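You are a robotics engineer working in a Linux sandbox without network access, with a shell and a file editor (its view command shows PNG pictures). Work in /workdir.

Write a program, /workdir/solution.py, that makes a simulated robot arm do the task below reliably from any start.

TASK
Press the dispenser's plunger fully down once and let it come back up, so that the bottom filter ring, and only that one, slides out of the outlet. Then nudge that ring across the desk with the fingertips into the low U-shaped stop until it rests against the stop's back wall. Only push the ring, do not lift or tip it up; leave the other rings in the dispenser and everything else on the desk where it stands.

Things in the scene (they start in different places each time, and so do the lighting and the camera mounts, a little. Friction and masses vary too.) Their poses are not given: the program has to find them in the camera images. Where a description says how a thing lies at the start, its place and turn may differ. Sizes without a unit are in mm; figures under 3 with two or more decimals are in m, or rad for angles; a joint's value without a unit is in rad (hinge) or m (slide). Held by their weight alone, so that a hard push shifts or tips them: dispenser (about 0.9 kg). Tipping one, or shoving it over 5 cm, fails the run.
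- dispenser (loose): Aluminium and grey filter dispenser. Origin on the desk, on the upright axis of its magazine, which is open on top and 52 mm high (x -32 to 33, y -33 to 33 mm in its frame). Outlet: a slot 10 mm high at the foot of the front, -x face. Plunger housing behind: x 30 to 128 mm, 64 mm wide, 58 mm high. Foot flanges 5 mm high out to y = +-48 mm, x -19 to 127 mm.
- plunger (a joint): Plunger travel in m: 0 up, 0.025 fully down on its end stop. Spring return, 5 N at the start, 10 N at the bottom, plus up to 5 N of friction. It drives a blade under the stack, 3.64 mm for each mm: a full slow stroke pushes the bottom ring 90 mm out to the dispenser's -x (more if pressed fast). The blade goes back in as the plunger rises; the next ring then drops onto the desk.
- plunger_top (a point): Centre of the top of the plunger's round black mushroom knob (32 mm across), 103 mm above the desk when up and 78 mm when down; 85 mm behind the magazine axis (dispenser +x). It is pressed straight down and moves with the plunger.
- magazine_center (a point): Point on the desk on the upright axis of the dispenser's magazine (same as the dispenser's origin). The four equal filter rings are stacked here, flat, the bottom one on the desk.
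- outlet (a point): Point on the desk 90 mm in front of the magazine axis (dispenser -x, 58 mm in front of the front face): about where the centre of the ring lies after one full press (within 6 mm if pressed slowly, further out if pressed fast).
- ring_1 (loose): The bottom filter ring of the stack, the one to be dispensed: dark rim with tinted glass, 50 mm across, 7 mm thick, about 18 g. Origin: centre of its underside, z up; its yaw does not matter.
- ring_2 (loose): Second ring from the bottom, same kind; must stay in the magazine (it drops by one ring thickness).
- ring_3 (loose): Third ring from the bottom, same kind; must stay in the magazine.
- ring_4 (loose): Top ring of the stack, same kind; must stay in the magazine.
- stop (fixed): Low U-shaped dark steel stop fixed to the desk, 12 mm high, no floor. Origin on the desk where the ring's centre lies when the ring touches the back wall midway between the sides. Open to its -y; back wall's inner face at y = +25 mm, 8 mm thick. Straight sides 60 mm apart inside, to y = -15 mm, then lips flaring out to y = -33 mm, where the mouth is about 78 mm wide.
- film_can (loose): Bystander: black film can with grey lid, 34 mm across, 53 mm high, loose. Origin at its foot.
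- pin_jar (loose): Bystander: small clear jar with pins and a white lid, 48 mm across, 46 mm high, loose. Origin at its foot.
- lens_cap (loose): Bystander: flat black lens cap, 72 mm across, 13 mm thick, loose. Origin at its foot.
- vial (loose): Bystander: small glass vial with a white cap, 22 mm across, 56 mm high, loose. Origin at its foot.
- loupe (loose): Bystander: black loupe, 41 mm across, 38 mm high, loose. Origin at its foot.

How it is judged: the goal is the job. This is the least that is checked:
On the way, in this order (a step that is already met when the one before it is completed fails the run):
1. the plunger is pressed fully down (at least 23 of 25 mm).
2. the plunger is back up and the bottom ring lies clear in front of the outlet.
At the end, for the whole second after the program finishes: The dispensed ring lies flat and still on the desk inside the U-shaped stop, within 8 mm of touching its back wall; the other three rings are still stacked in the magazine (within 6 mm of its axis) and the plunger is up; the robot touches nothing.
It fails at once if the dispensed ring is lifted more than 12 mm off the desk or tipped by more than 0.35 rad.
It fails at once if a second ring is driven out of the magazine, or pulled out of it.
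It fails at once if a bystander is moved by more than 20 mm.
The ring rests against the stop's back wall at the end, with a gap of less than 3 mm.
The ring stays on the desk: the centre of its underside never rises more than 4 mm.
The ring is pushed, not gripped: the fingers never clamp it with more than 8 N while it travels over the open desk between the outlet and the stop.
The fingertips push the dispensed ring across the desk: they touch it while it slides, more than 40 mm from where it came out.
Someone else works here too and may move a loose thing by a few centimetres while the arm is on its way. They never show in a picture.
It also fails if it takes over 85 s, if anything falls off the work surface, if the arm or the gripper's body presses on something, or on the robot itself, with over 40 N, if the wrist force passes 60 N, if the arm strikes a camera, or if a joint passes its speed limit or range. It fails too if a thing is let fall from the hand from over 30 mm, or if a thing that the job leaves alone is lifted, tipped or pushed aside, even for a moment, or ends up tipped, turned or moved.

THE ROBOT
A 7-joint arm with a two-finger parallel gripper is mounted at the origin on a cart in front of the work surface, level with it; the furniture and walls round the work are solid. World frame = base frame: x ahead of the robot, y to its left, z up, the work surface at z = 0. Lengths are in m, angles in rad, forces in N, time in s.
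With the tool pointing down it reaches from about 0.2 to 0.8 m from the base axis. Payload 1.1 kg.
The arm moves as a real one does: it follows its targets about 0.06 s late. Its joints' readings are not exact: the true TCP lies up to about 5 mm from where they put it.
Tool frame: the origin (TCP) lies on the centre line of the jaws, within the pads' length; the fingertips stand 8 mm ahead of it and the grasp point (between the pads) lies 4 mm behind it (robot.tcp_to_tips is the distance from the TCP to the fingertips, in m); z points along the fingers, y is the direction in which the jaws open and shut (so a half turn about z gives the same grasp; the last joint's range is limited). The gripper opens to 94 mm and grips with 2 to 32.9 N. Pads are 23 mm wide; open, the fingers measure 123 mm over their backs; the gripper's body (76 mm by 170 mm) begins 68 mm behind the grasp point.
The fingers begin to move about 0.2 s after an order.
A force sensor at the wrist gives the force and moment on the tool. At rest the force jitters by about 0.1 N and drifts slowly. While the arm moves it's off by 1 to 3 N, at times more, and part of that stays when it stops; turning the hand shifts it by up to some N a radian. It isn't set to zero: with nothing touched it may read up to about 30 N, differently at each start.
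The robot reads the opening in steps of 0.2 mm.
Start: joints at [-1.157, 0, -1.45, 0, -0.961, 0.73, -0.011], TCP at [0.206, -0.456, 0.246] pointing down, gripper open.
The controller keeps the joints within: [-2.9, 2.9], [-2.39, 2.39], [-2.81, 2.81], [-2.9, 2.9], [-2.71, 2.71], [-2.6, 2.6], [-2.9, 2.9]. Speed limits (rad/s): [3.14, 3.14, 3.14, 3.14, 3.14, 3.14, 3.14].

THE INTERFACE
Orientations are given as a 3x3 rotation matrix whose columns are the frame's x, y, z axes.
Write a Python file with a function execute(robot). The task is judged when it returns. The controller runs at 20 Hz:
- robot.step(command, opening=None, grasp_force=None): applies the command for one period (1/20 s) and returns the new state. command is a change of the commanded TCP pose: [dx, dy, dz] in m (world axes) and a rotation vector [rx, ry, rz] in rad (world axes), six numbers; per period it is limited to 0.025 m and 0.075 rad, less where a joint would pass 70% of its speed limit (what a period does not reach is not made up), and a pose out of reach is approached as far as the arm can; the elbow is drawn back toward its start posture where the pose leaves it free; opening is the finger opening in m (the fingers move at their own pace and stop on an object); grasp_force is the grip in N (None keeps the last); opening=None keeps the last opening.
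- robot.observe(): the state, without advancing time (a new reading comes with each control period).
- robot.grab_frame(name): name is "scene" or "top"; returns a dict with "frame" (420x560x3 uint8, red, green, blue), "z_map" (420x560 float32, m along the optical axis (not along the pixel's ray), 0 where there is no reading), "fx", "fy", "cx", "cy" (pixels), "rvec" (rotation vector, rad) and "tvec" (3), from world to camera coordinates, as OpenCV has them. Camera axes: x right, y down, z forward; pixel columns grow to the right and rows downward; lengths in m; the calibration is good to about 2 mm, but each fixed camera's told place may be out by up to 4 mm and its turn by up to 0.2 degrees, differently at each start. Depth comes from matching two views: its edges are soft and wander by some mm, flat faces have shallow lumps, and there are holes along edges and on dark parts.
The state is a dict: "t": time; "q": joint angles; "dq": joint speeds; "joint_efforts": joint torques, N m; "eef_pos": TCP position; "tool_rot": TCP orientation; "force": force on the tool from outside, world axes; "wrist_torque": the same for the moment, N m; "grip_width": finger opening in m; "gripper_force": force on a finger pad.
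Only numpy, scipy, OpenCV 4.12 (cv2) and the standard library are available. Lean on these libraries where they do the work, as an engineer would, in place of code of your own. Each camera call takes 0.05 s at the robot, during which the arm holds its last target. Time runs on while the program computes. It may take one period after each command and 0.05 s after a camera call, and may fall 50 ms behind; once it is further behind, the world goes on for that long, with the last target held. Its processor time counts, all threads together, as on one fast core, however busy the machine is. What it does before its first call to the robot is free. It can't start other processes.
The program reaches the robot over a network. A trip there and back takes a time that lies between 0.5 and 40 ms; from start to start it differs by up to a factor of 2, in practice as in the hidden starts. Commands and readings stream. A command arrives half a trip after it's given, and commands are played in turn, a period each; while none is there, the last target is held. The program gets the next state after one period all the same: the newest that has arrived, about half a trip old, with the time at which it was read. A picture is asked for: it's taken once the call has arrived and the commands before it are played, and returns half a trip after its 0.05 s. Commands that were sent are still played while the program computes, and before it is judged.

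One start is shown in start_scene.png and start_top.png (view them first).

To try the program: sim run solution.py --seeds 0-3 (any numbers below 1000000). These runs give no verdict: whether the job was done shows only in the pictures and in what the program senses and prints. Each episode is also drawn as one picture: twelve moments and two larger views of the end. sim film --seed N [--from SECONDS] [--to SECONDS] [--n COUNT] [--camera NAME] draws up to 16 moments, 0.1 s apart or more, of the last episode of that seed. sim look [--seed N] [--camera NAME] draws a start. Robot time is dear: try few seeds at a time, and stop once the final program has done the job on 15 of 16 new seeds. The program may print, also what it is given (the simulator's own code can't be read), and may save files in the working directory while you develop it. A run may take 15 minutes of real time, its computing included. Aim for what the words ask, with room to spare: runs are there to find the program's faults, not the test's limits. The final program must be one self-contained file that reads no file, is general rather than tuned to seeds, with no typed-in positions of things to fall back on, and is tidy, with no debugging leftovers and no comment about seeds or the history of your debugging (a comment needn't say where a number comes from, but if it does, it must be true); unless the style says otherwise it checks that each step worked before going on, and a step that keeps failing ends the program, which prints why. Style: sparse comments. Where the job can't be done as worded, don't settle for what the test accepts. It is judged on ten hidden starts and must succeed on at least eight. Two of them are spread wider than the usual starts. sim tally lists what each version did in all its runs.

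View /workdir/start_scene.png

View /workdir/start_top.png

```bash
cd /workdir; ls -la; sim --help; sim run --help; sim look --help; sim film --help; nproc; python3 -c "import numpy,scipy,cv2;print(numpy.__version__,scipy.__version__,cv2.__version__)"; python3 -c "import matplotlib"
```

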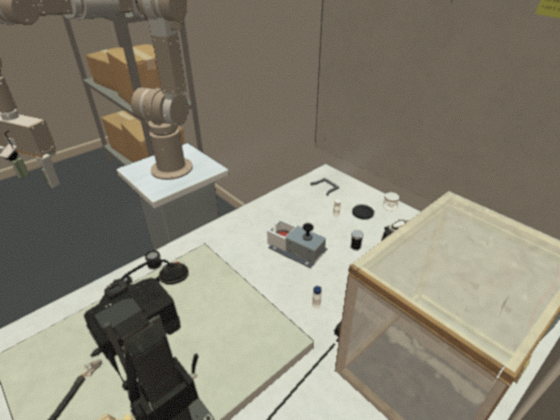

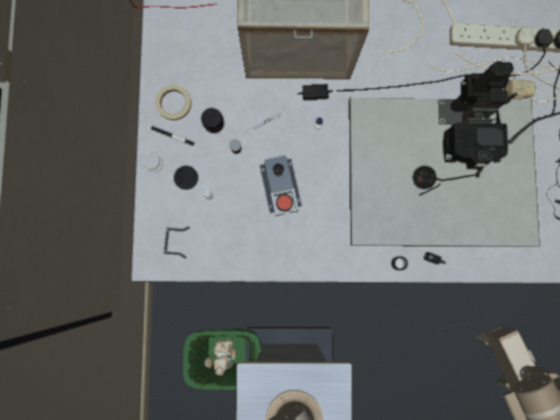

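```text
total 656
drwxr-xr-x  3 agent agent   4096 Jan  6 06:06 .
drwxr-xr-x 23 root  root    4096 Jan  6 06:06 ..
drwxr-xr-x  2 agent agent   4096 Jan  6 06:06 pics
-rw-r--r--  1 agent agent 383899 Jan  1  1970 start_scene.png
-rw-r--r--  1 agent agent 272652 Jan  1  1970 start_top.png
usage: sim [-h] {run,look,film,tally} ...

positional arguments:
  {run,look,film,tally}

options:
  -h, --help            show this help message and exit
usage: sim run [-h] [--seeds SEEDS] [--film] program

positional arguments:
  program

options:
  -h, --help     show this help message and exit
  --seeds SEEDS
  --film
usage: sim look [-h] [--seed SEED] [--camera CAMERA]

options:
  -h, --help       show this help message and exit
  --seed SEED
  --camera CAMERA
usage: sim film [-h] [--seed SEED] [--from START] [--to STOP] [--n N]
                [--camera CAMERA]

options:
  -h, --help       show this help message and exit
  --seed SEED
  --from START
  --to STOP
  --n N
  --camera CAMERA
4
2.3.5 1.16.1 4.12.0
Traceback (most recent call last):
  File "<string>", line 1, in <module>
    import matplotlib
ModuleNotFoundError: No module named 'matplotlib'
```

```bash
cd /workdir; mkdir -p data; cat > cap.py <<'E'
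import numpy as np, pickle, time, os
def execute(robot):
    s=robot.observe()
    out={'s':s,'top':[], 'scene':[]}
    for i in range(4):
        for c in ('top','scene'):
            out[c].append(robot.grab_frame(c))
    n=len(os.listdir('data'))
    pickle.dump(out,open(f'data/cap{n}.pkl','wb'))
    print(n,s,robot.tcp_to_tips,[a for a in dir(robot) if a[0]!='_'],robot.observe()['t'])
    for c in ('top','scene'):
        print({k:v for k,v in out[c][0].items() if k not in('frame','z_map')})
E
time sim run cap.py --seeds 0-7; ls data pics; sim tally
```

```text
seed 0: ran (1.98 s)
  peaks (forces smoothed over 0.04 s; joint_speed as a share of its limit): {'wrist_N': 0.01, 'joint_speed': 0.0}
  printed:
    3 {'t': 0.0, 'q': array([-1.15650910e+00,  9.72638074e-04, -1.45151273e+00,  9.26205645e-05,
           -9.61323767e-01,  7.29581644e-01, -1.04829633e-02]), 'dq': array([-5.71793088e-04, -2.83254458e-04, -7.53915134e-04,  4.11923521e-04,
            5.00381781e-04,  2.63751809e-05,  3.08418804e-04]), 'joint_efforts': array([-9.76745583e-03, -1.56308699e+01,  1.57989326e+01, -4.32609759e-01,
            1.36308681e+00, -1.18446848e-02,  9.56317918e-03]), 'eef_pos': array([ 0.20593293, -0.45515185,  0.24568254]), 'tool_rot': array([[-4.12120871e-01,  9.11128958e-01, -6.39639576e-04],
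           [ 9.11127410e-01,  4.12121353e-01,  1.68302697e-03],
           [ 1.79706374e-03,  1.10817390e-04, -9.99998379e-01]]), 'force': array([  3.72109337,   7.20270193, -12.06776338]), 'wrist_torque': array([ 0.26188595, -0.24192418, -0.06491464]), 'gripper_force': 0.0, 'grip_width': 0.09405000000000001} 0.008 ['Unreachable', 'grab_frame', 'observe', 'step', 'tcp_to_tips'] 0.6667
    {'fx': 491.8304792158544, 'fy': 491.8304792158544, 'cx': 286.75529247764274, 'cy': 207.27445949243167, 'rvec': array([ 2.16137119, -2.15230728,  0.13873744]), 'tvec': array([0.05363572, 0.60919615, 1.3253785 ])}
    {'fx': 388.91436174881215, 'fy': 388.91436174881215, 'cx': 277.4584423973201, 'cy': 208.61443043520694, 'rvec': array([ 2.06615343,  0.87212494, -0.46941611]), 'tvec': array([-0.41578162, -0.15385232,  1.48411636])}
seed 1: ran (1.86 s)
  peaks (forces smoothed over 0.04 s; joint_speed as a share of its limit): {'wrist_N': 0.01, 'joint_speed': 0.0}
  printed:
    0 {'t': 0.0, 'q': array([-1.15649806e+00,  9.82748231e-04, -1.45152812e+00,  8.16395625e-05,
           -9.61320651e-01,  7.29610824e-01, -1.05047686e-02]), 'dq': array([-4.84786314e-04, -6.22884035e-05,  3.81257225e-04,  9.26651332e-04,
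            5.75068982e-04, -4.25257905e-04,  4.78880935e-04]), 'joint_efforts': array([-8.37189546e-03, -1.56204856e+01,  1.58039247e+01, -4.20248417e-01,
            1.37233700e+00, -7.85638812e-03,  9.40058905e-03]), 'eef_pos': array([ 0.20592903, -0.45513989,  0.24567014]), 'tool_rot': array([[-4.12149555e-01,  9.11115961e-01, -6.70392639e-04],
           [ 9.11114332e-01,  4.12150088e-01,  1.72582772e-03],
           [ 1.84873157e-03,  1.00494785e-04, -9.99998286e-01]]), 'force': array([ 1.08662543, -6.83035441, -3.1108595 ]), 'wrist_torque': array([-0.08409861, -0.01799974, -0.00081727]), 'gripper_force': 0.0, 'grip_width': 0.09405000000000001} 0.008 ['Unreachable', 'grab_frame', 'observe', 'step', 'tcp_to_tips'] 0.55
    {'fx': 491.8304792158544, 'fy': 491.8304792158544, 'cx': 286.75529247764274, 'cy': 207.27445949243167, 'rvec': array([ 2.1516331, -2.1928949,  0.1183324]), 'tvec': array([0.04708017, 0.57708405, 1.33719735])}
    {'fx': 388.91436174881215, 'fy': 388.91436174881215, 'cx': 277.4584423973201, 'cy': 208.61443043520694, 'rvec': array([ 2.07748554,  0.87988075, -0.43528719]), 'tvec': array([-0.46633887, -0.18149776,  1.47418806])}
seed 2: ran (1.92 s)
  peaks (forces smoothed over 0.04 s; joint_speed as a share of its limit): {'wrist_N': 0.01, 'joint_speed': 0.0}
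  printed:
    2 {'t': 0.0, 'q': array([-1.15648321e+00,  9.83125831e-04, -1.45152102e+00,  9.15918142e-05,
           -9.61332653e-01,  7.29619675e-01, -1.04974165e-02]), 'dq': array([ 3.94101139e-04,  1.75106488e-04,  9.54157354e-05, -2.18448542e-05,
            5.01619052e-04, -7.28850661e-04,  2.94959300e-04]), 'joint_efforts': array([-9.95479248e-03, -1.56300172e+01,  1.57884046e+01, -4.32723027e-01,
            1.36593169e+00, -1.11399175e-02, -1.66907718e-03]), 'eef_pos': array([ 0.2059374 , -0.45513089,  0.24567247]), 'tool_rot': array([[-4.12157463e-01,  9.11112386e-01, -6.67064249e-04],
           [ 9.11110726e-01,  4.12157988e-01,  1.74273456e-03],
           [ 1.86276291e-03,  1.10511665e-04, -9.99998259e-01]]), 'force': array([ -0.27776272,  -2.63254602, -10.34659683]), 'wrist_torque': array([-0.02918729,  0.15050884, -0.03838565]), 'gripper_force': 0.0, 'grip_width': 0.09405000000000001} 0.008 ['Unreachable', 'grab_frame', 'observe', 'step', 'tcp_to_tips'] 0.6083
    {'fx': 491.8304792158544, 'fy': 491.8304792158544, 'cx': 286.75529247764274, 'cy': 207.27445949243167, 'rvec': array([ 2.12471303, -2.1879164 ,  0.12720399]), 'tvec': array([0.06092326, 0.59103095, 1.35316988])}
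    {'fx': 388.91436174881215, 'fy': 388.91436174881215, 'cx': 277.4584423973201, 'cy': 208.61443043520694, 'rvec': array([ 2.06890425,  0.90725373, -0.43765323]), 'tvec': array([-0.41676937, -0.18826611,  1.48261819])}
seed 3: ran (1.93 s)
  peaks (forces smoothed over 0.04 s; joint_speed as a share of its limit): {'wrist_N': 0.01, 'joint_speed': 0.0}
  printed:
    1 {'t': 0.0, 'q': array([-1.15649391e+00,  9.81140855e-04, -1.45153204e+00,  9.03381220e-05,
           -9.61305803e-01,  7.29605011e-01, -1.04939379e-02]), 'dq': array([ 8.35231601e-05,  2.92535377e-04, -3.78570528e-04,  1.16688177e-04,
            2.13356847e-04, -1.23891669e-03,  2.17367676e-04]), 'joint_efforts': array([ 5.87973224e-04, -1.56255828e+01,  1.57938261e+01, -4.42206512e-01,
            1.36566172e+00, -5.11261232e-03,  1.15678357e-02]), 'eef_pos': array([ 0.20593645, -0.45514323,  0.24567014]), 'tool_rot': array([[-4.12144429e-01,  9.11118291e-01, -6.55109765e-04],
           [ 9.11116688e-01,  4.12144935e-01,  1.71250895e-03],
           [ 1.83029840e-03,  1.08919585e-04, -9.99998319e-01]]), 'force': array([ 3.38871203, -0.0308288 ,  0.28286137]), 'wrist_torque': array([ 0.00033327, -0.04500619, -0.03057893]), 'gripper_force': 0.0, 'grip_width': 0.09405000000000001} 0.008 ['Unreachable', 'grab_frame', 'observe', 'step', 'tcp_to_tips'] 0.6167
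    {'fx': 491.8304792158544, 'fy': 491.8304792158544, 'cx': 286.75529247764274, 'cy': 207.27445949243167, 'rvec': array([ 2.14916876, -2.17687095,  0.11359856]), 'tvec': array([0.05250816, 0.58970985, 1.35414909])}
    {'fx': 388.91436174881215, 'fy': 388.91436174881215, 'cx': 277.4584423973201, 'cy': 208.61443043520694, 'rvec': array([ 2.05228265,  0.90637661, -0.43261551]), 'tvec': array([-0.43801102, -0.16716889,  1.48417037])}
seed 4: ran (2.0 s)
  peaks (forces smoothed over 0.04 s; joint_speed as a share of its limit): {'wrist_N': 0.01, 'joint_speed': 0.0}
  printed:
    7 {'t': 0.0, 'q': array([-1.15649546e+00,  9.83212679e-04, -1.45152414e+00,  9.91838684e-05,
           -9.61318350e-01,  7.29604259e-01, -1.05178776e-02]), 'dq': array([-0.00014883, -0.00030106, -0.00053431,  0.00055225,  0.00044155,
           -0.00099608,  0.00021582]), 'joint_efforts': array([-6.22820806e-03, -1.56384213e+01,  1.57900313e+01, -4.30818668e-01,
            1.36093778e+00,  2.53079498e-03, -4.18467122e-03]), 'eef_pos': array([ 0.20593811, -0.45514037,  0.24567198]), 'tool_rot': array([[-4.12165792e-01,  9.11108631e-01, -6.49468616e-04],
           [ 9.11107013e-01,  4.12166287e-01,  1.72150364e-03],
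           [ 1.83616590e-03,  1.17809501e-04, -9.99998307e-01]]), 'force': array([-8.41423134, -0.68809989, -2.55417408]), 'wrist_torque': array([-1.49898977e-04,  2.77203632e-01, -4.85740365e-02]), 'gripper_force': 0.0, 'grip_width': 0.09405000000000001} 0.008 ['Unreachable', 'grab_frame', 'observe', 'step', 'tcp_to_tips'] 0.6833
    {'fx': 491.8304792158544, 'fy': 491.8304792158544, 'cx': 286.75529247764274, 'cy': 207.27445949243167, 'rvec': array([ 2.12365946, -2.18983558,  0.14659425]), 'tvec': array([0.05460157, 0.61468887, 1.31778283])}
    {'fx': 388.91436174881215, 'fy': 388.91436174881215, 'cx': 277.4584423973201, 'cy': 208.61443043520694, 'rvec': array([ 2.08461707,  0.91820977, -0.44119114]), 'tvec': array([-0.43133806, -0.19988844,  1.48754208])}
seed 5: ran (1.92 s)
  peaks (forces smoothed over 0.04 s; joint_speed as a share of its limit): {'wrist_N': 0.01, 'joint_speed': 0.0}
  printed:
    6 {'t': 0.0, 'q': array([-1.15649308e+00,  9.71515141e-04, -1.45152701e+00,  7.35147440e-05,
           -9.61316254e-01,  7.29590398e-01, -1.05212189e-02]), 'dq': array([-2.68635803e-04, -5.64257186e-04, -8.02200692e-05,  4.02648291e-04,
            4.75622089e-04, -1.62731506e-03, -1.29143958e-04]), 'joint_efforts': array([-1.89694482e-03, -1.56409435e+01,  1.57995487e+01, -4.46986342e-01,
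            1.35906391e+00, -1.37188402e-02,  1.38008528e-02]), 'eef_pos': array([ 0.20593164, -0.4551475 ,  0.2456767 ]), 'tool_rot': array([[-4.12168219e-01,  9.11107524e-01, -6.62822787e-04],
           [ 9.11105964e-01,  4.12168742e-01,  1.68855387e-03],
           [ 1.81164897e-03,  9.20664466e-05, -9.99998355e-01]]), 'force': array([ 1.66932902, -8.47950046, -1.65036693]), 'wrist_torque': array([-0.46389736, -0.1348532 ,  0.23352087]), 'gripper_force': 0.0, 'grip_width': 0.09405000000000001} 0.008 ['Unreachable', 'grab_frame', 'observe', 'step', 'tcp_to_tips'] 0.6083
    {'fx': 491.8304792158544, 'fy': 491.8304792158544, 'cx': 286.75529247764274, 'cy': 207.27445949243167, 'rvec': array([ 2.13222132, -2.17258139,  0.14893359]), 'tvec': array([0.05209561, 0.59988382, 1.34829745])}
    {'fx': 388.91436174881215, 'fy': 388.91436174881215, 'cx': 277.4584423973201, 'cy': 208.61443043520694, 'rvec': array([ 2.07253121,  0.86172143, -0.45223877]), 'tvec': array([-0.46179212, -0.14674045,  1.46598609])}
seed 6: ran (1.96 s)
  peaks (forces smoothed over 0.04 s; joint_speed as a share of its limit): {'wrist_N': 0.01, 'joint_speed': 0.0}
  printed:
    4 {'t': 0.0, 'q': array([-1.15651009e+00,  9.69703178e-04, -1.45152740e+00,  8.56053598e-05,
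           -9.61336319e-01,  7.29617770e-01, -1.05021315e-02]), 'dq': array([ 6.24236907e-05, -3.47635058e-04, -4.51022132e-04,  5.96258502e-04,
            3.34457221e-04, -1.03242943e-03,  2.72171688e-04]), 'joint_efforts': array([ 2.57817779e-03, -1.56210237e+01,  1.57993758e+01, -4.30746914e-01,
            1.35447535e+00, -5.81706647e-03,  2.15047709e-03]), 'eef_pos': array([ 0.20592188, -0.45513473,  0.24567572]), 'tool_rot': array([[-4.12136626e-01,  9.11121810e-01, -6.70333189e-04],
           [ 9.11120163e-01,  4.12137158e-01,  1.73552820e-03],
           [ 1.85754681e-03,  1.04520653e-04, -9.99998269e-01]]), 'force': array([-3.78075916,  9.56888673,  1.06938762]), 'wrist_torque': array([0.27471131, 0.07481849, 0.3022483 ]), 'gripper_force': 0.0, 'grip_width': 0.09405000000000001} 0.008 ['Unreachable', 'grab_frame', 'observe', 'step', 'tcp_to_tips'] 0.6417
    {'fx': 491.8304792158544, 'fy': 491.8304792158544, 'cx': 286.75529247764274, 'cy': 207.27445949243167, 'rvec': array([ 2.18348838, -2.13221896,  0.12400929]), 'tvec': array([0.02181917, 0.58738191, 1.35241168])}
    {'fx': 388.91436174881215, 'fy': 388.91436174881215, 'cx': 277.4584423973201, 'cy': 208.61443043520694, 'rvec': array([ 2.07944426,  0.88658781, -0.45855982]), 'tvec': array([-0.4460016 , -0.15971737,  1.49221328])}
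seed 7: ran (1.91 s)
  peaks (forces smoothed over 0.04 s; joint_speed as a share of its limit): {'wrist_N': 0.01, 'joint_speed': 0.0}
  printed:
    5 {'t': 0.0, 'q': array([-1.15650604e+00,  9.83588936e-04, -1.45152975e+00,  6.92782418e-05,
           -9.61318261e-01,  7.29593970e-01, -1.05027114e-02]), 'dq': array([ 5.01336790e-05,  1.53901385e-05,  2.27120346e-04,  7.09291736e-05,
            4.32611620e-04, -6.44117811e-04, -6.98597395e-06]), 'joint_efforts': array([ 1.15400864e-02, -1.56372178e+01,  1.57821051e+01, -4.21137343e-01,
            1.36017427e+00, -2.30088597e-02,  1.03264028e-02]), 'eef_pos': array([ 0.20592311, -0.45514827,  0.24566915]), 'tool_rot': array([[-4.12139071e-01,  9.11120700e-01, -6.74863729e-04],
           [ 9.11119108e-01,  4.12139614e-01,  1.70554538e-03],
           [ 1.83209578e-03,  8.80406505e-05, -9.99998318e-01]]), 'force': array([ 2.00786385, -6.72339081,  0.75052836]), 'wrist_torque': array([-0.15375626, -0.03496053,  0.07555342]), 'gripper_force': 0.0, 'grip_width': 0.09405000000000001} 0.008 ['Unreachable', 'grab_frame', 'observe', 'step', 'tcp_to_tips'] 0.6
    {'fx': 491.8304792158544, 'fy': 491.8304792158544, 'cx': 286.75529247764274, 'cy': 207.27445949243167, 'rvec': array([ 2.1651051 , -2.19549234,  0.1463257 ]), 'tvec': array([0.02674206, 0.58319937, 1.33083657])}
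    {'fx': 388.91436174881215, 'fy': 388.91436174881215, 'cx': 277.4584423973201, 'cy': 208.61443043520694, 'rvec': array([ 2.0732141 ,  0.85781581, -0.44651234]), 'tvec': array([-0.44292309, -0.15181739,  1.46374773])}
8 run
data:
cap0.pkl
cap1.pkl
cap2.pkl
cap3.pkl
cap4.pkl
cap5.pkl
cap6.pkl
cap7.pkl

pics:
version 1, cap.py: 8 runs, on seeds 0-7; peak wrist force 0 N, highest fall 0 mm, largest shift of a thing to be left alone 0 mm
The program as it stands hasn't run.

real	0m40.078s
user	0m0.071s
sys	0m0.016s
```

```bash
cd /workdir; cat > viz.py <<'E'
import numpy as np, cv2, pickle,sys
def ortho(f,img,z=0,x0=0.2,x1=0.85,y0=-0.3,y1=0.5,res=0.001):
    xs=np.arange(x1,x0,-res); ys=np.arange(y1,y0,-res)
    X,Y=np.meshgrid(xs,ys,indexing='ij')
    R=cv2.Rodrigues(f['rvec'])[0]
    P=np.stack([X,Y,np.full_like(X,z)],-1)@R.T+f['tvec']
    u=(P[...,0]/P[...,2]*f['fx']+f['cx']).astype('f4'); v=(P[...,1]/P[...,2]*f['fy']+f['cy']).astype('f4')
    return cv2.remap(img,u,v,cv2.INTER_CUBIC)
def height(f):
    R=cv2.Rodrigues(f['rvec'])[0]; z=f['z_map']
    v,u=np.indices(z.shape)
    P=np.stack([(u-f['cx'])/f['fx']*z,(v-f['cy'])/f['fy']*z,z],-1)
    W=(P-f['tvec'])@R
    h=W[...,2].copy(); h[z==0]=np.nan
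    return h
def hc(h,lo=-0.01,hi=0.11):
    c=cv2.applyColorMap(np.clip((np.nan_to_num(h)-lo)/(hi-lo)*255,0,255).astype('u1'),cv2.COLORMAP_TURBO); c[np.isnan(h)]=0
    return c
if __name__=='__main__':
    ims=[]
    for i in range(8):
        d=pickle.load(open(f'data/cap{i}.pkl','rb'))
        f=d['top'][0]
        print(-cv2.Rodrigues(f['rvec'])[0].T@f['tvec'],-cv2.Rodrigues(d['scene'][0]['rvec'])[0].T@d['scene'][0]['tvec'])
        ims.append(ortho(f,f['frame'][...,::-1],res=0.0015))
    cv2.imwrite('a.png',np.vstack([np.hstack(ims[:4]),np.hstack(ims[4:])]))
    d=pickle.load(open(f'data/cap3.pkl','rb'))
    f=d['top'][0];g=d['scene'][0]
    cv2.imwrite('b.png',np.vstack([np.hstack([ortho(k,k['frame'][...,::-1]),ortho(k,hc(height(k)))]) for k in (f,g)]))
E
python3 viz.py
```

View /workdir/a.png

View /workdir/b.png

```text
[0.43895913 0.04690334 1.38868796] [ 1.24568405 -0.55946719  0.74760385]
[0.4389608  0.03978461 1.41066126] [ 1.23525633 -0.56795481  0.75771361]
[0.42347777 0.04033524 1.41532244] [ 1.22635412 -0.57917926  0.75359439]
[0.43670934 0.05834891 1.39158373] [ 1.23037818 -0.57726783  0.74301929]
[0.42196688 0.02789227 1.41268429] [ 1.24749976 -0.55043163  0.76934837]
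[0.44018469 0.0581884  1.38376811] [ 1.21771685 -0.57230277  0.74257795]
[0.41319321 0.04631962 1.41690029] [ 1.23443472 -0.5505001   0.74633807]
[0.44043333 0.0463916  1.38608861] [ 1.24143383 -0.55588632  0.76721692]
```

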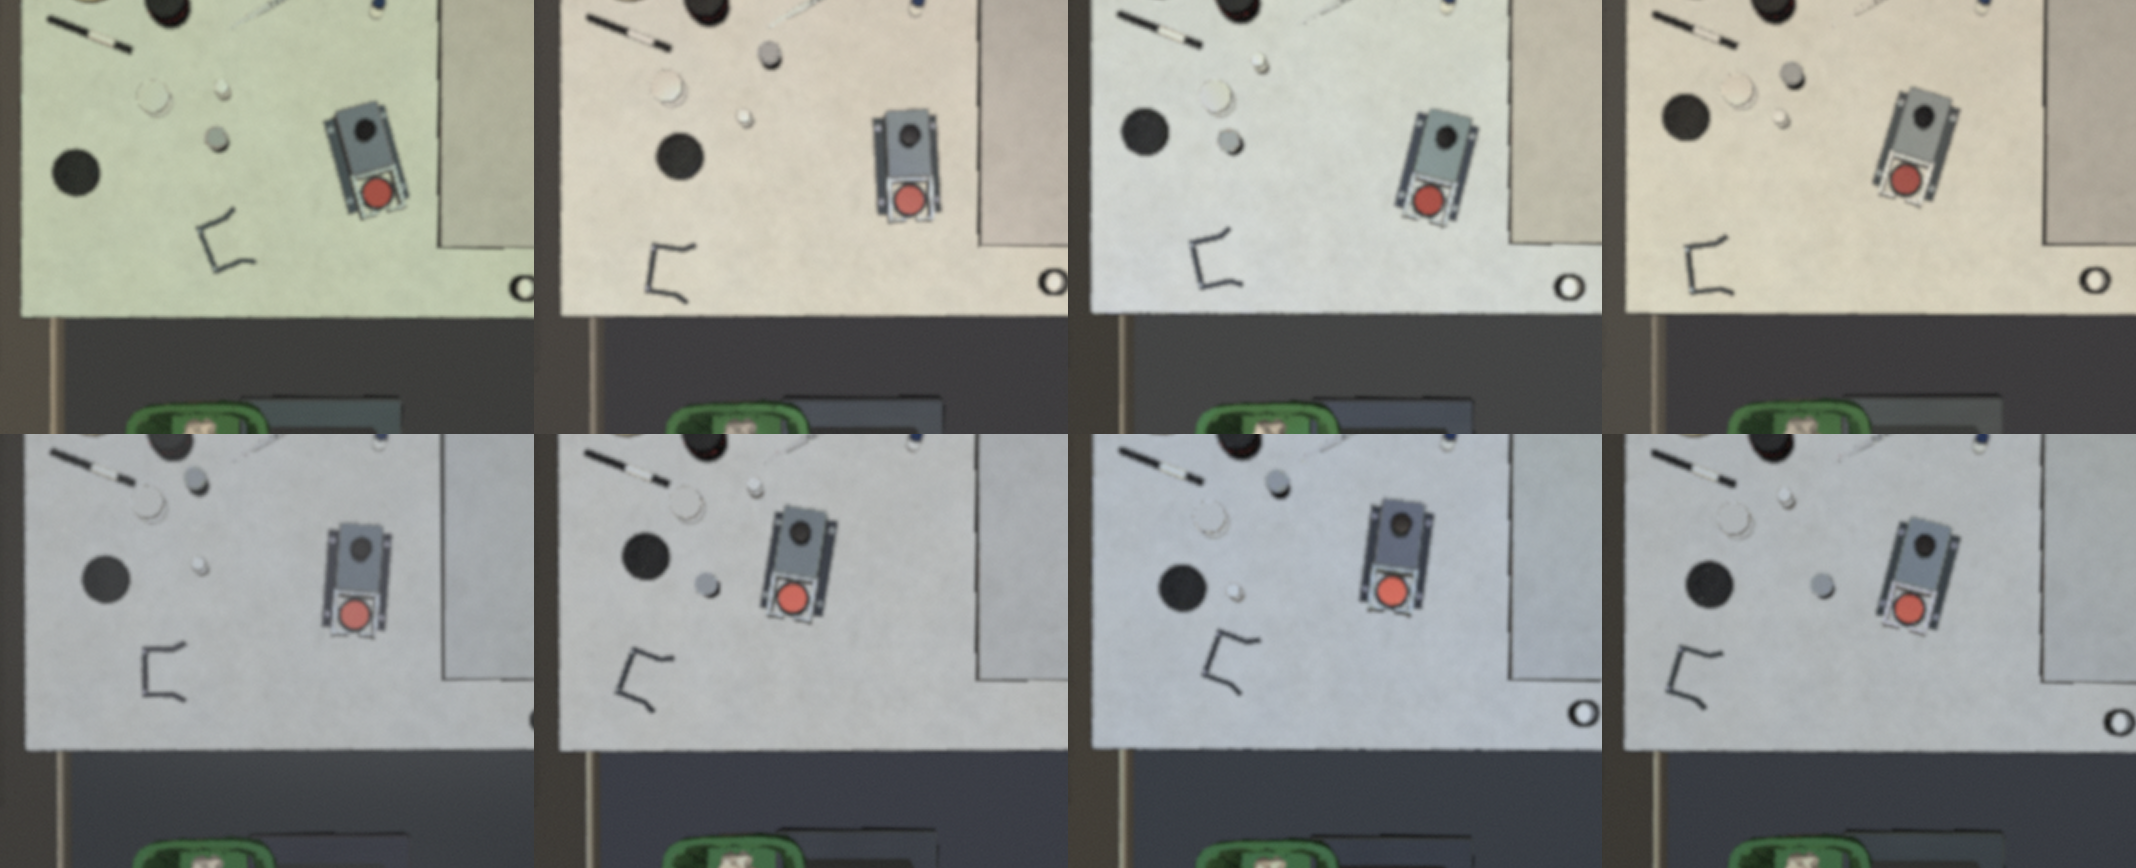

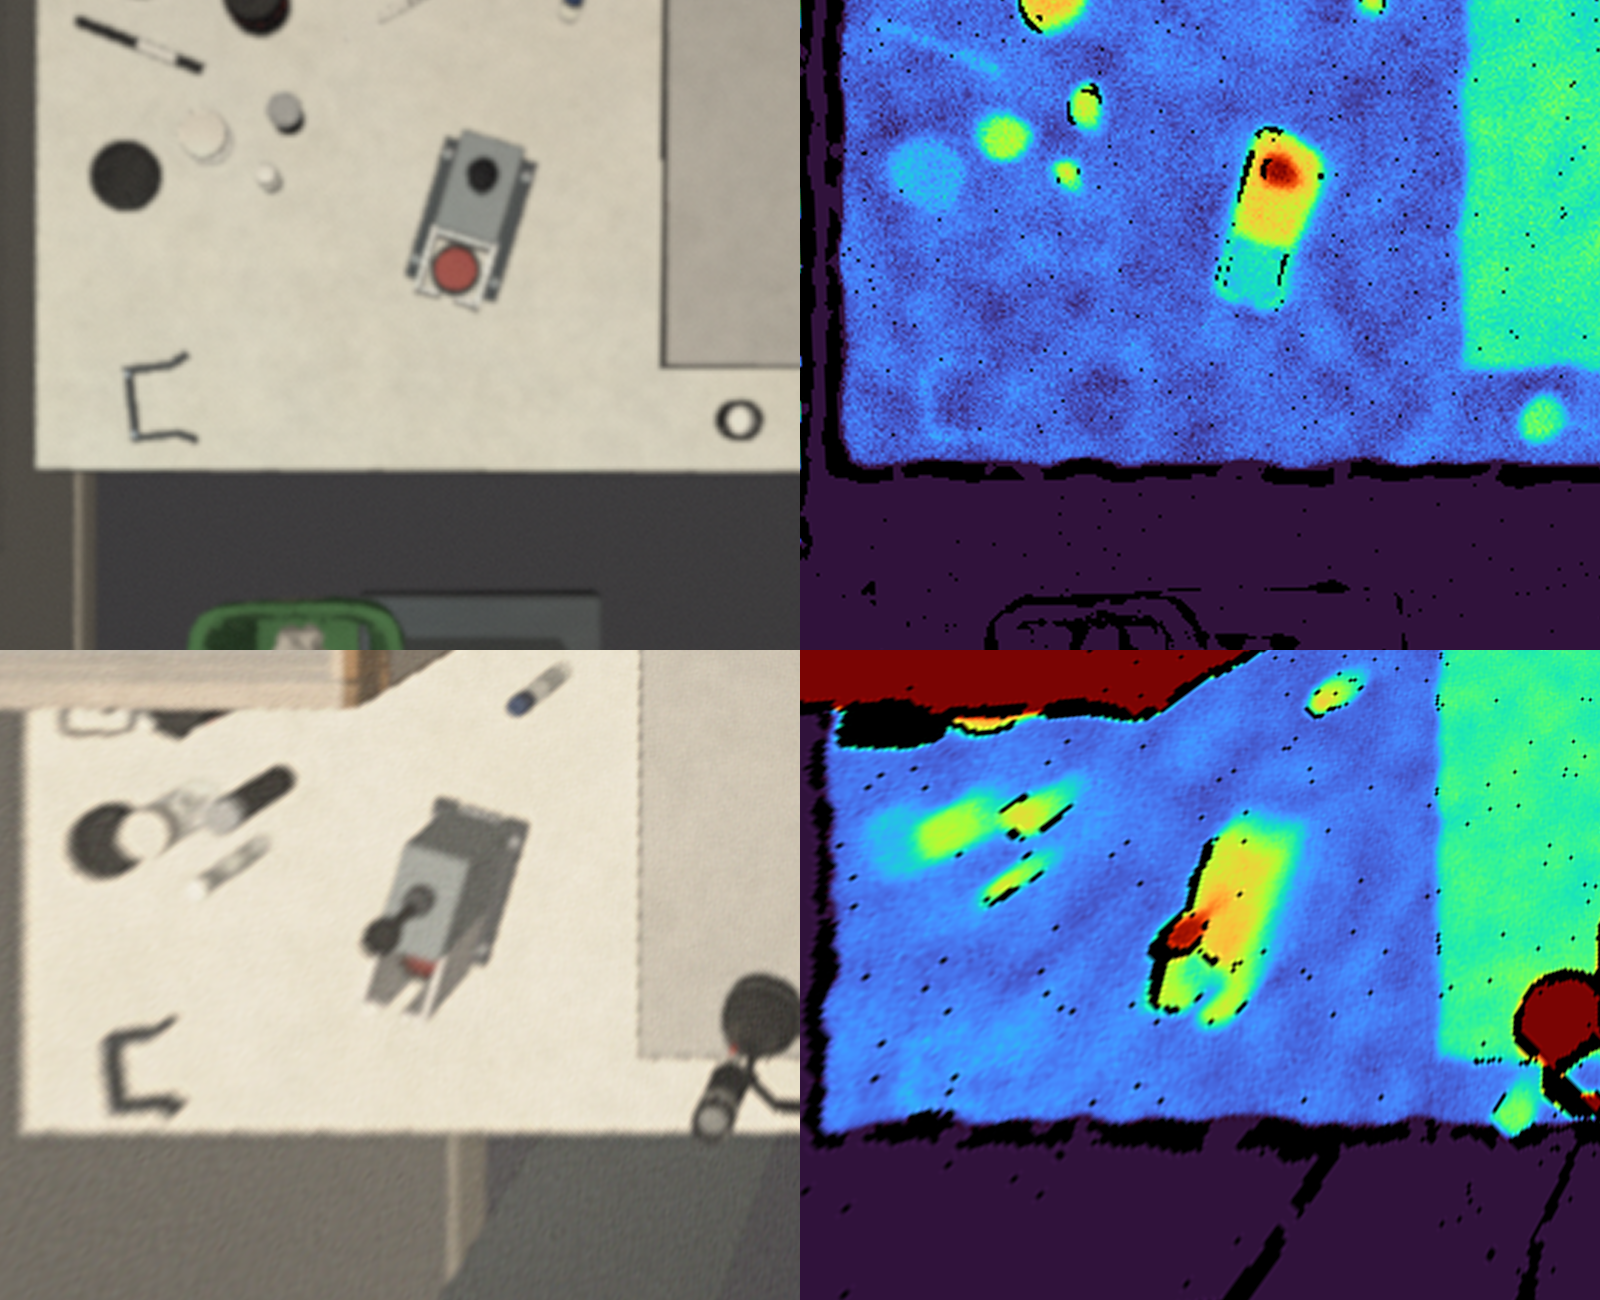

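```bash
cd /workdir; cat > v2.py <<'E'
from viz import *
d=pickle.load(open(f'data/cap3.pkl','rb'))
f=d['top'][0]; im=np.mean([k['frame'] for k in d['top']],0).astype('u1')[...,::-1]
print(np.std([k['frame'] for k in d['top']],0).mean(), np.nanmean(np.nanstd([height(k) for k in d['top']],0)))
a=ortho(f,im,0.005,0.52,0.74,-0.08,0.14,0.0003);b=ortho(f,im,0.012,0.38,0.6,0.24,0.46,0.0003)
g=d['scene'][0]['frame'][...,::-1]
c=cv2.resize(g[70:210,0:110],None,fx=5.3,fy=5.3,interpolation=cv2.INTER_CUBIC)
n=min(len(a),len(b),len(c))
cv2.imwrite('a.png',np.hstack([a[:n],b[:n],c[:n]]))
E
python3 v2.py 2>/dev/null; sim look --seed 0; ls pics
```

View /workdir/a.png

```text
0.6541302394060261 0.0035974171819040768
picture: /workdir/pics/look_1.png
look_1.png
```

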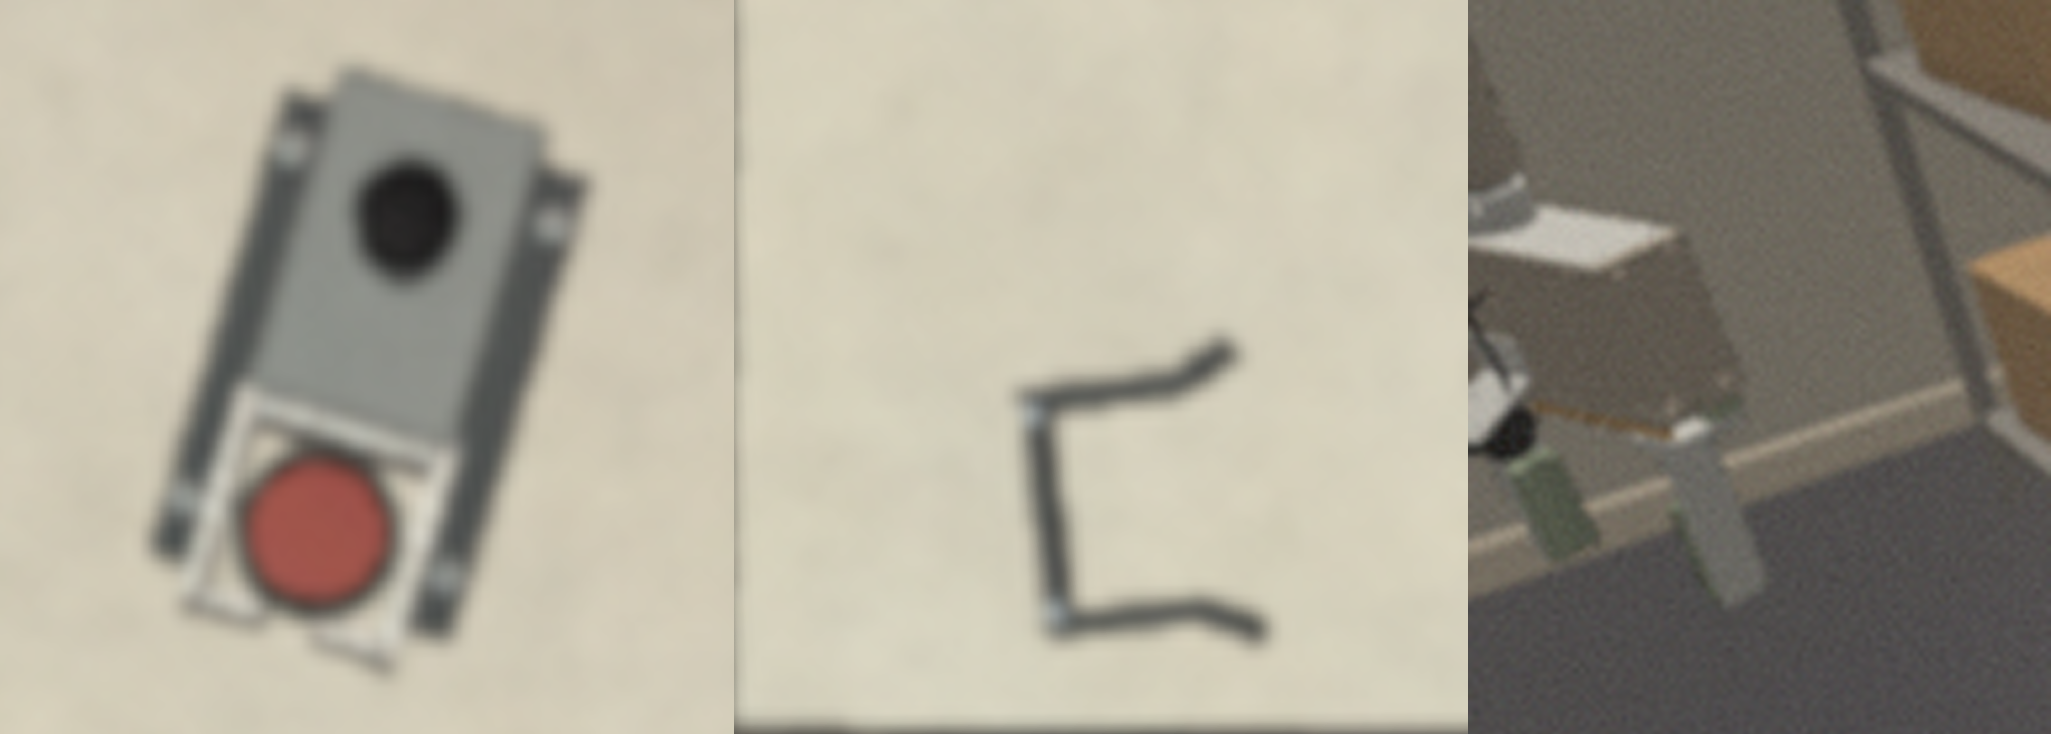

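```bash
cd /workdir; cat > per.py <<'E'
import cv2
import numpy as np
from scipy.optimize import minimize
from scipy.spatial.transform import Rotation

cv2.setNumThreads(1)


def rot2(a):
    return np.array([[np.cos(a), -np.sin(a)], [np.sin(a), np.cos(a)]])


def place(pose, pts):
    return np.asarray(pts) @ rot2(pose[2]).T + pose[:2]


def box(x0, x1, y0, y1):
    return np.array([[x0, y0], [x1, y0], [x1, y1], [x0, y1]]) / 1000


def disc(x, r):
    a = np.linspace(0, 2 * np.pi, 28, endpoint=False)
    return np.c_[x + r * np.cos(a), r * np.sin(a)] / 1000


def lip(side):
    return np.array([[30, -15], [35, -15], [43.5, -31], [39, -33]]) * [side, 1] / 1000

# A model is a list of prisms in painting order: outline, foot, top, brightness relative to the desk.
DISPENSER = [
    (box(-19, 127, 33, 48), 0, 0.005, 0.38),
    (box(-19, 127, -48, -33), 0, 0.005, 0.38),
    (box(-32, 33, -33, 33), 0.052, 0.052, 0.9),
    (disc(0, 25), 0.028, 0.028, 0.45),
    (box(33, 128, -32, 32), 0.058, 0.058, 0.65),
    (disc(85, 11), 0.06, 0.06, 0.3),
    (disc(85, 16), 0.095, 0.1, 0.15),
]
STOP = [(p, 0, 0.012, 0.35) for p in
        (box(-35, 35, 25, 33), box(-35, -30, -15, 25), box(30, 35, -15, 25), lip(1), lip(-1))]
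RING = [(disc(0, 25), 0, 0.007, 0.2), (disc(0, 21.5), 0.007, 0.007, 0.6)]

CELL = 0.0025
GRID_ORIGIN = np.array([0.2, -0.6])
GRID_SHAPE = (280, 480)


class View:
    def __init__(self, frames):
        f = frames[0]
        self.K = np.array([[f["fx"], 0, f["cx"]], [0, f["fy"], f["cy"]], [0, 0, 1]])
        self.R = cv2.Rodrigues(np.asarray(f["rvec"], float))[0]
        self.t = np.asarray(f["tvec"], float)
        self.rgb = np.mean([g["frame"] for g in frames], axis=0, dtype=np.float32)
        self.grey = self.rgb.mean(axis=2)
        z = np.array([g["z_map"] for g in frames])
        self.depth = z.sum(axis=0) / np.maximum((z > 0).sum(axis=0), 1)

    def project(self, xy, z):
        p = (xy @ self.R[:, :2].T + z * self.R[:, 2] + self.t) @ self.K.T
        return p[..., :2] / p[..., 2:]

    def plan(self, image, z):
        xy = np.moveaxis(np.indices(GRID_SHAPE), 0, -1) * CELL + GRID_ORIGIN
        return cv2.remap(image, self.project(xy, z).astype(np.float32), None, cv2.INTER_LINEAR)

    def window(self, model, pose, margin):
        uv = np.vstack([self.project(place(pose, p), z) for p, z0, z1, _ in model for z in (z0, z1)])
        lo = np.maximum(uv.min(axis=0) - margin, 0).astype(int)
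        hi = np.minimum(uv.max(axis=0) + margin + 1, self.grey.shape[::-1]).astype(int)
        return lo, hi

    def render(self, model, pose, lo, hi, fine=4):
        size = hi - lo
        img = np.ones((size[1] * fine, size[0] * fine), np.float32)
        for outline, z0, z1, shade in model:
            xy = place(pose, outline)
            uv = np.vstack([self.project(xy, z0), self.project(xy, z1)])
            pts = np.round(((uv - lo + 0.5) * fine - 0.5) * 16).astype(np.int32)
            cv2.fillConvexPoly(img, cv2.convexHull(pts), shade, shift=4)
        return cv2.GaussianBlur(cv2.resize(img, tuple(size), interpolation=cv2.INTER_AREA), (0, 0), 0.8)

    def refine(self, model, pose, turn=True):
        lo, hi = self.window(model, pose, 6)
        seen = self.grey[lo[1]:hi[1], lo[0]:hi[0]]
        near = cv2.dilate((self.render(model, pose, lo, hi) < 0.97).astype(np.uint8), np.ones((7, 7))) > 0
        n = 3 if turn else 2
        scale = np.diag([0.003, 0.003, 0.05])[:n]

        def cost(d):
            return -np.corrcoef(self.render(model, pose + d @ scale, lo, hi)[near], seen[near])[0, 1]

        best = minimize(cost, np.zeros(n), method="Nelder-Mead", options=dict(
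            initial_simplex=np.vstack([np.zeros(n), np.eye(n)]), xatol=0.04, fatol=1e-3, maxfev=120))
        return pose + best.x @ scale, -best.fun

    def search(self, model, z, yaws, allowed=None):
        plan = self.plan(self.grey, z)
        found = []
        for yaw in yaws:
            outlines = [(place(np.array([0, 0, yaw]), p)[:, ::-1] / CELL, s) for p, _, _, s in model]
            pts = np.vstack([p for p, _ in outlines])
            lo = np.floor(pts.min(axis=0)).astype(int) - 3
            size = np.ceil(pts.max(axis=0)).astype(int) + 4 - lo
            tpl = np.ones(size[::-1], np.float32)
            for p, shade in outlines:
                cv2.fillConvexPoly(tpl, np.round((p - lo) * 16).astype(np.int32), shade, shift=4)
            score = cv2.matchTemplate(plan, cv2.GaussianBlur(tpl, (0, 0), 1), cv2.TM_CCOEFF_NORMED)
            if allowed is not None:
                score *= allowed[-lo[1]:, -lo[0]:][:score.shape[0], :score.shape[1]]
            _, top, _, at = cv2.minMaxLoc(score)
            found.append((top, np.r_[(at - lo)[::-1] * CELL + GRID_ORIGIN, yaw]))
        return sorted(found, key=lambda c: -c[0])
E
cat > t1.py <<'E'
from per import *
import pickle,time
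np.set_printoptions(precision=4,suppress=True)
ims=[]
for i in range(8):
    d=pickle.load(open(f'data/cap{i}.pkl','rb'))
    v=View(d['top'][:2]);row=[]
    for m,z in((DISPENSER,.04),(STOP,.006)):
        t=time.time()
        c=v.search(m,z,np.radians(np.arange(0,360,10)));t1=time.time()
        p,s=v.refine(m,c[0][1])
        other=[k for k in c if np.linalg.norm(k[1][:2]-p[:2])>.03]
        print(i,p,round(s,3),round(c[0][0],2),c[0][1],other[0],round(t1-t,2),round(time.time()-t1,2))
        if m is STOP:
            print('   scene',View(d['scene'][:2]).refine(m,p))
        lo,hi=v.window(m,p,6)
        row+=[cv2.resize(v.grey[lo[1]:hi[1],lo[0]:hi[0]],(200,200)),cv2.resize(v.render(m,p,lo,hi)*200,(200,200))]
    ims.append(np.vstack(row))
cv2.imwrite('a.png',np.hstack(ims))
E
python3 t1.py
```

View /workdir/a.png

```text
0 [ 0.5589 -0.0645  0.2836] 0.891 0.86 [ 0.56   -0.065   0.3491] (0.7781077027320862, array([ 0.655 , -0.03  ,  3.4907])) 0.19 0.09
0 [0.4863 0.1618 0.3848] 0.92 0.92 [0.4875 0.1625 0.3491] (0.6417469382286072, array([0.7825, 0.405 , 4.3633])) 0.25 0.06
   scene (array([0.4926, 0.1562, 0.3773]), np.float64(0.9608628945397765))
1 [ 0.5484 -0.0616  0.0527] 0.905 0.81 [ 0.55   -0.0575  0.    ] (0.7347458004951477, array([ 0.65  , -0.0475,  3.3161])) 0.14 0.1
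1 [0.4442 0.2948 6.1302] 0.916 0.94 [0.445  0.295  6.1087] (0.6402148008346558, array([0.7825, 0.395 , 4.3633])) 0.21 0.06
   scene (array([0.4496, 0.2916, 6.151 ]), np.float64(0.694569335508933))
2 [ 0.5473 -0.0388  6.0338] 0.954 0.86 [ 0.5475 -0.0425  6.1087] (0.8070825338363647, array([ 0.6425, -0.0675,  2.7925])) 0.23 0.09
2 [0.4592 0.278  0.2247] 0.919 0.92 [0.46   0.2775 0.1745] (0.6363064050674438, array([0.7875, 0.4   , 4.3633])) 0.19 0.03
   scene (array([0.4557, 0.2784, 0.2002]), np.float64(0.9556184747387423))
3 [0.5781 0.0451 5.991 ] 0.961 0.9 [0.58   0.0475 5.9341] (0.8122919201850891, array([0.6725, 0.0125, 2.7925])) 0.2 0.05
3 [0.4495 0.3384 0.1178] 0.91 0.89 [0.45   0.3375 0.1745] (0.6454644799232483, array([0.7875, 0.3975, 4.3633])) 0.19 0.03
   scene (array([0.4375, 0.3505, 0.1031]), np.float64(0.9504124431734423))
4 [ 0.5766 -0.0303  6.207 ] 0.926 0.81 [ 0.5775 -0.025   6.1087] (0.7610029578208923, array([ 0.6775, -0.0425,  2.9671])) 0.2 0.09
4 [ 0.4937  0.2532 -0.0002] 0.919 0.93 [0.4925 0.2525 0.    ] (0.6360450983047485, array([0.7825, 0.3975, 4.3633])) 0.22 0.04
   scene (array([0.493 , 0.256 , 0.0133]), np.float64(0.9675260630818485))
5 [0.6006 0.1121 6.1241] 0.905 0.86 [0.6    0.1125 6.1087] (0.7967469692230225, array([0.7025, 0.0925, 2.9671])) 0.21 0.04
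5 [0.4853 0.3344 5.9207] 0.924 0.94 [0.485  0.335  5.9341] (0.6539002656936646, array([ 0.515 , -0.1925,  0.    ])) 0.13 0.03
   scene (array([0.4873, 0.3387, 5.9337]), np.float64(0.971355186335091))
6 [0.6106 0.0149 6.1531] 0.896 0.84 [0.61   0.0175 6.1087] (0.7877039909362793, array([0.7125, 0.    , 2.9671])) 0.12 0.04
6 [0.511  0.2559 5.935 ] 0.926 0.92 [0.5125 0.2575 5.9341] (0.6386337876319885, array([0.785 , 0.3975, 4.3633])) 0.14 0.03
   scene (array([0.5076, 0.2549, 5.9485]), np.float64(0.940667908176678))
7 [0.5849 0.0399 6.0269] 0.946 0.86 [0.5875 0.0425 5.9341] (0.7878106832504272, array([0.6825, 0.0075, 2.7925])) 0.16 0.06
7 [0.4891 0.3618 5.9809] 0.921 0.92 [0.49   0.3625 5.9341] (0.6461127996444702, array([ 0.5125, -0.1875,  0.    ])) 0.18 0.05
   scene (array([0.4864, 0.3591, 6.0043]), np.float64(0.9683200621950168))
[ WARN:0@5.662] global loadsave.cpp:1063 imwrite_ Unsupported depth image for selected encoder is fallbacked to CV_8U.
```

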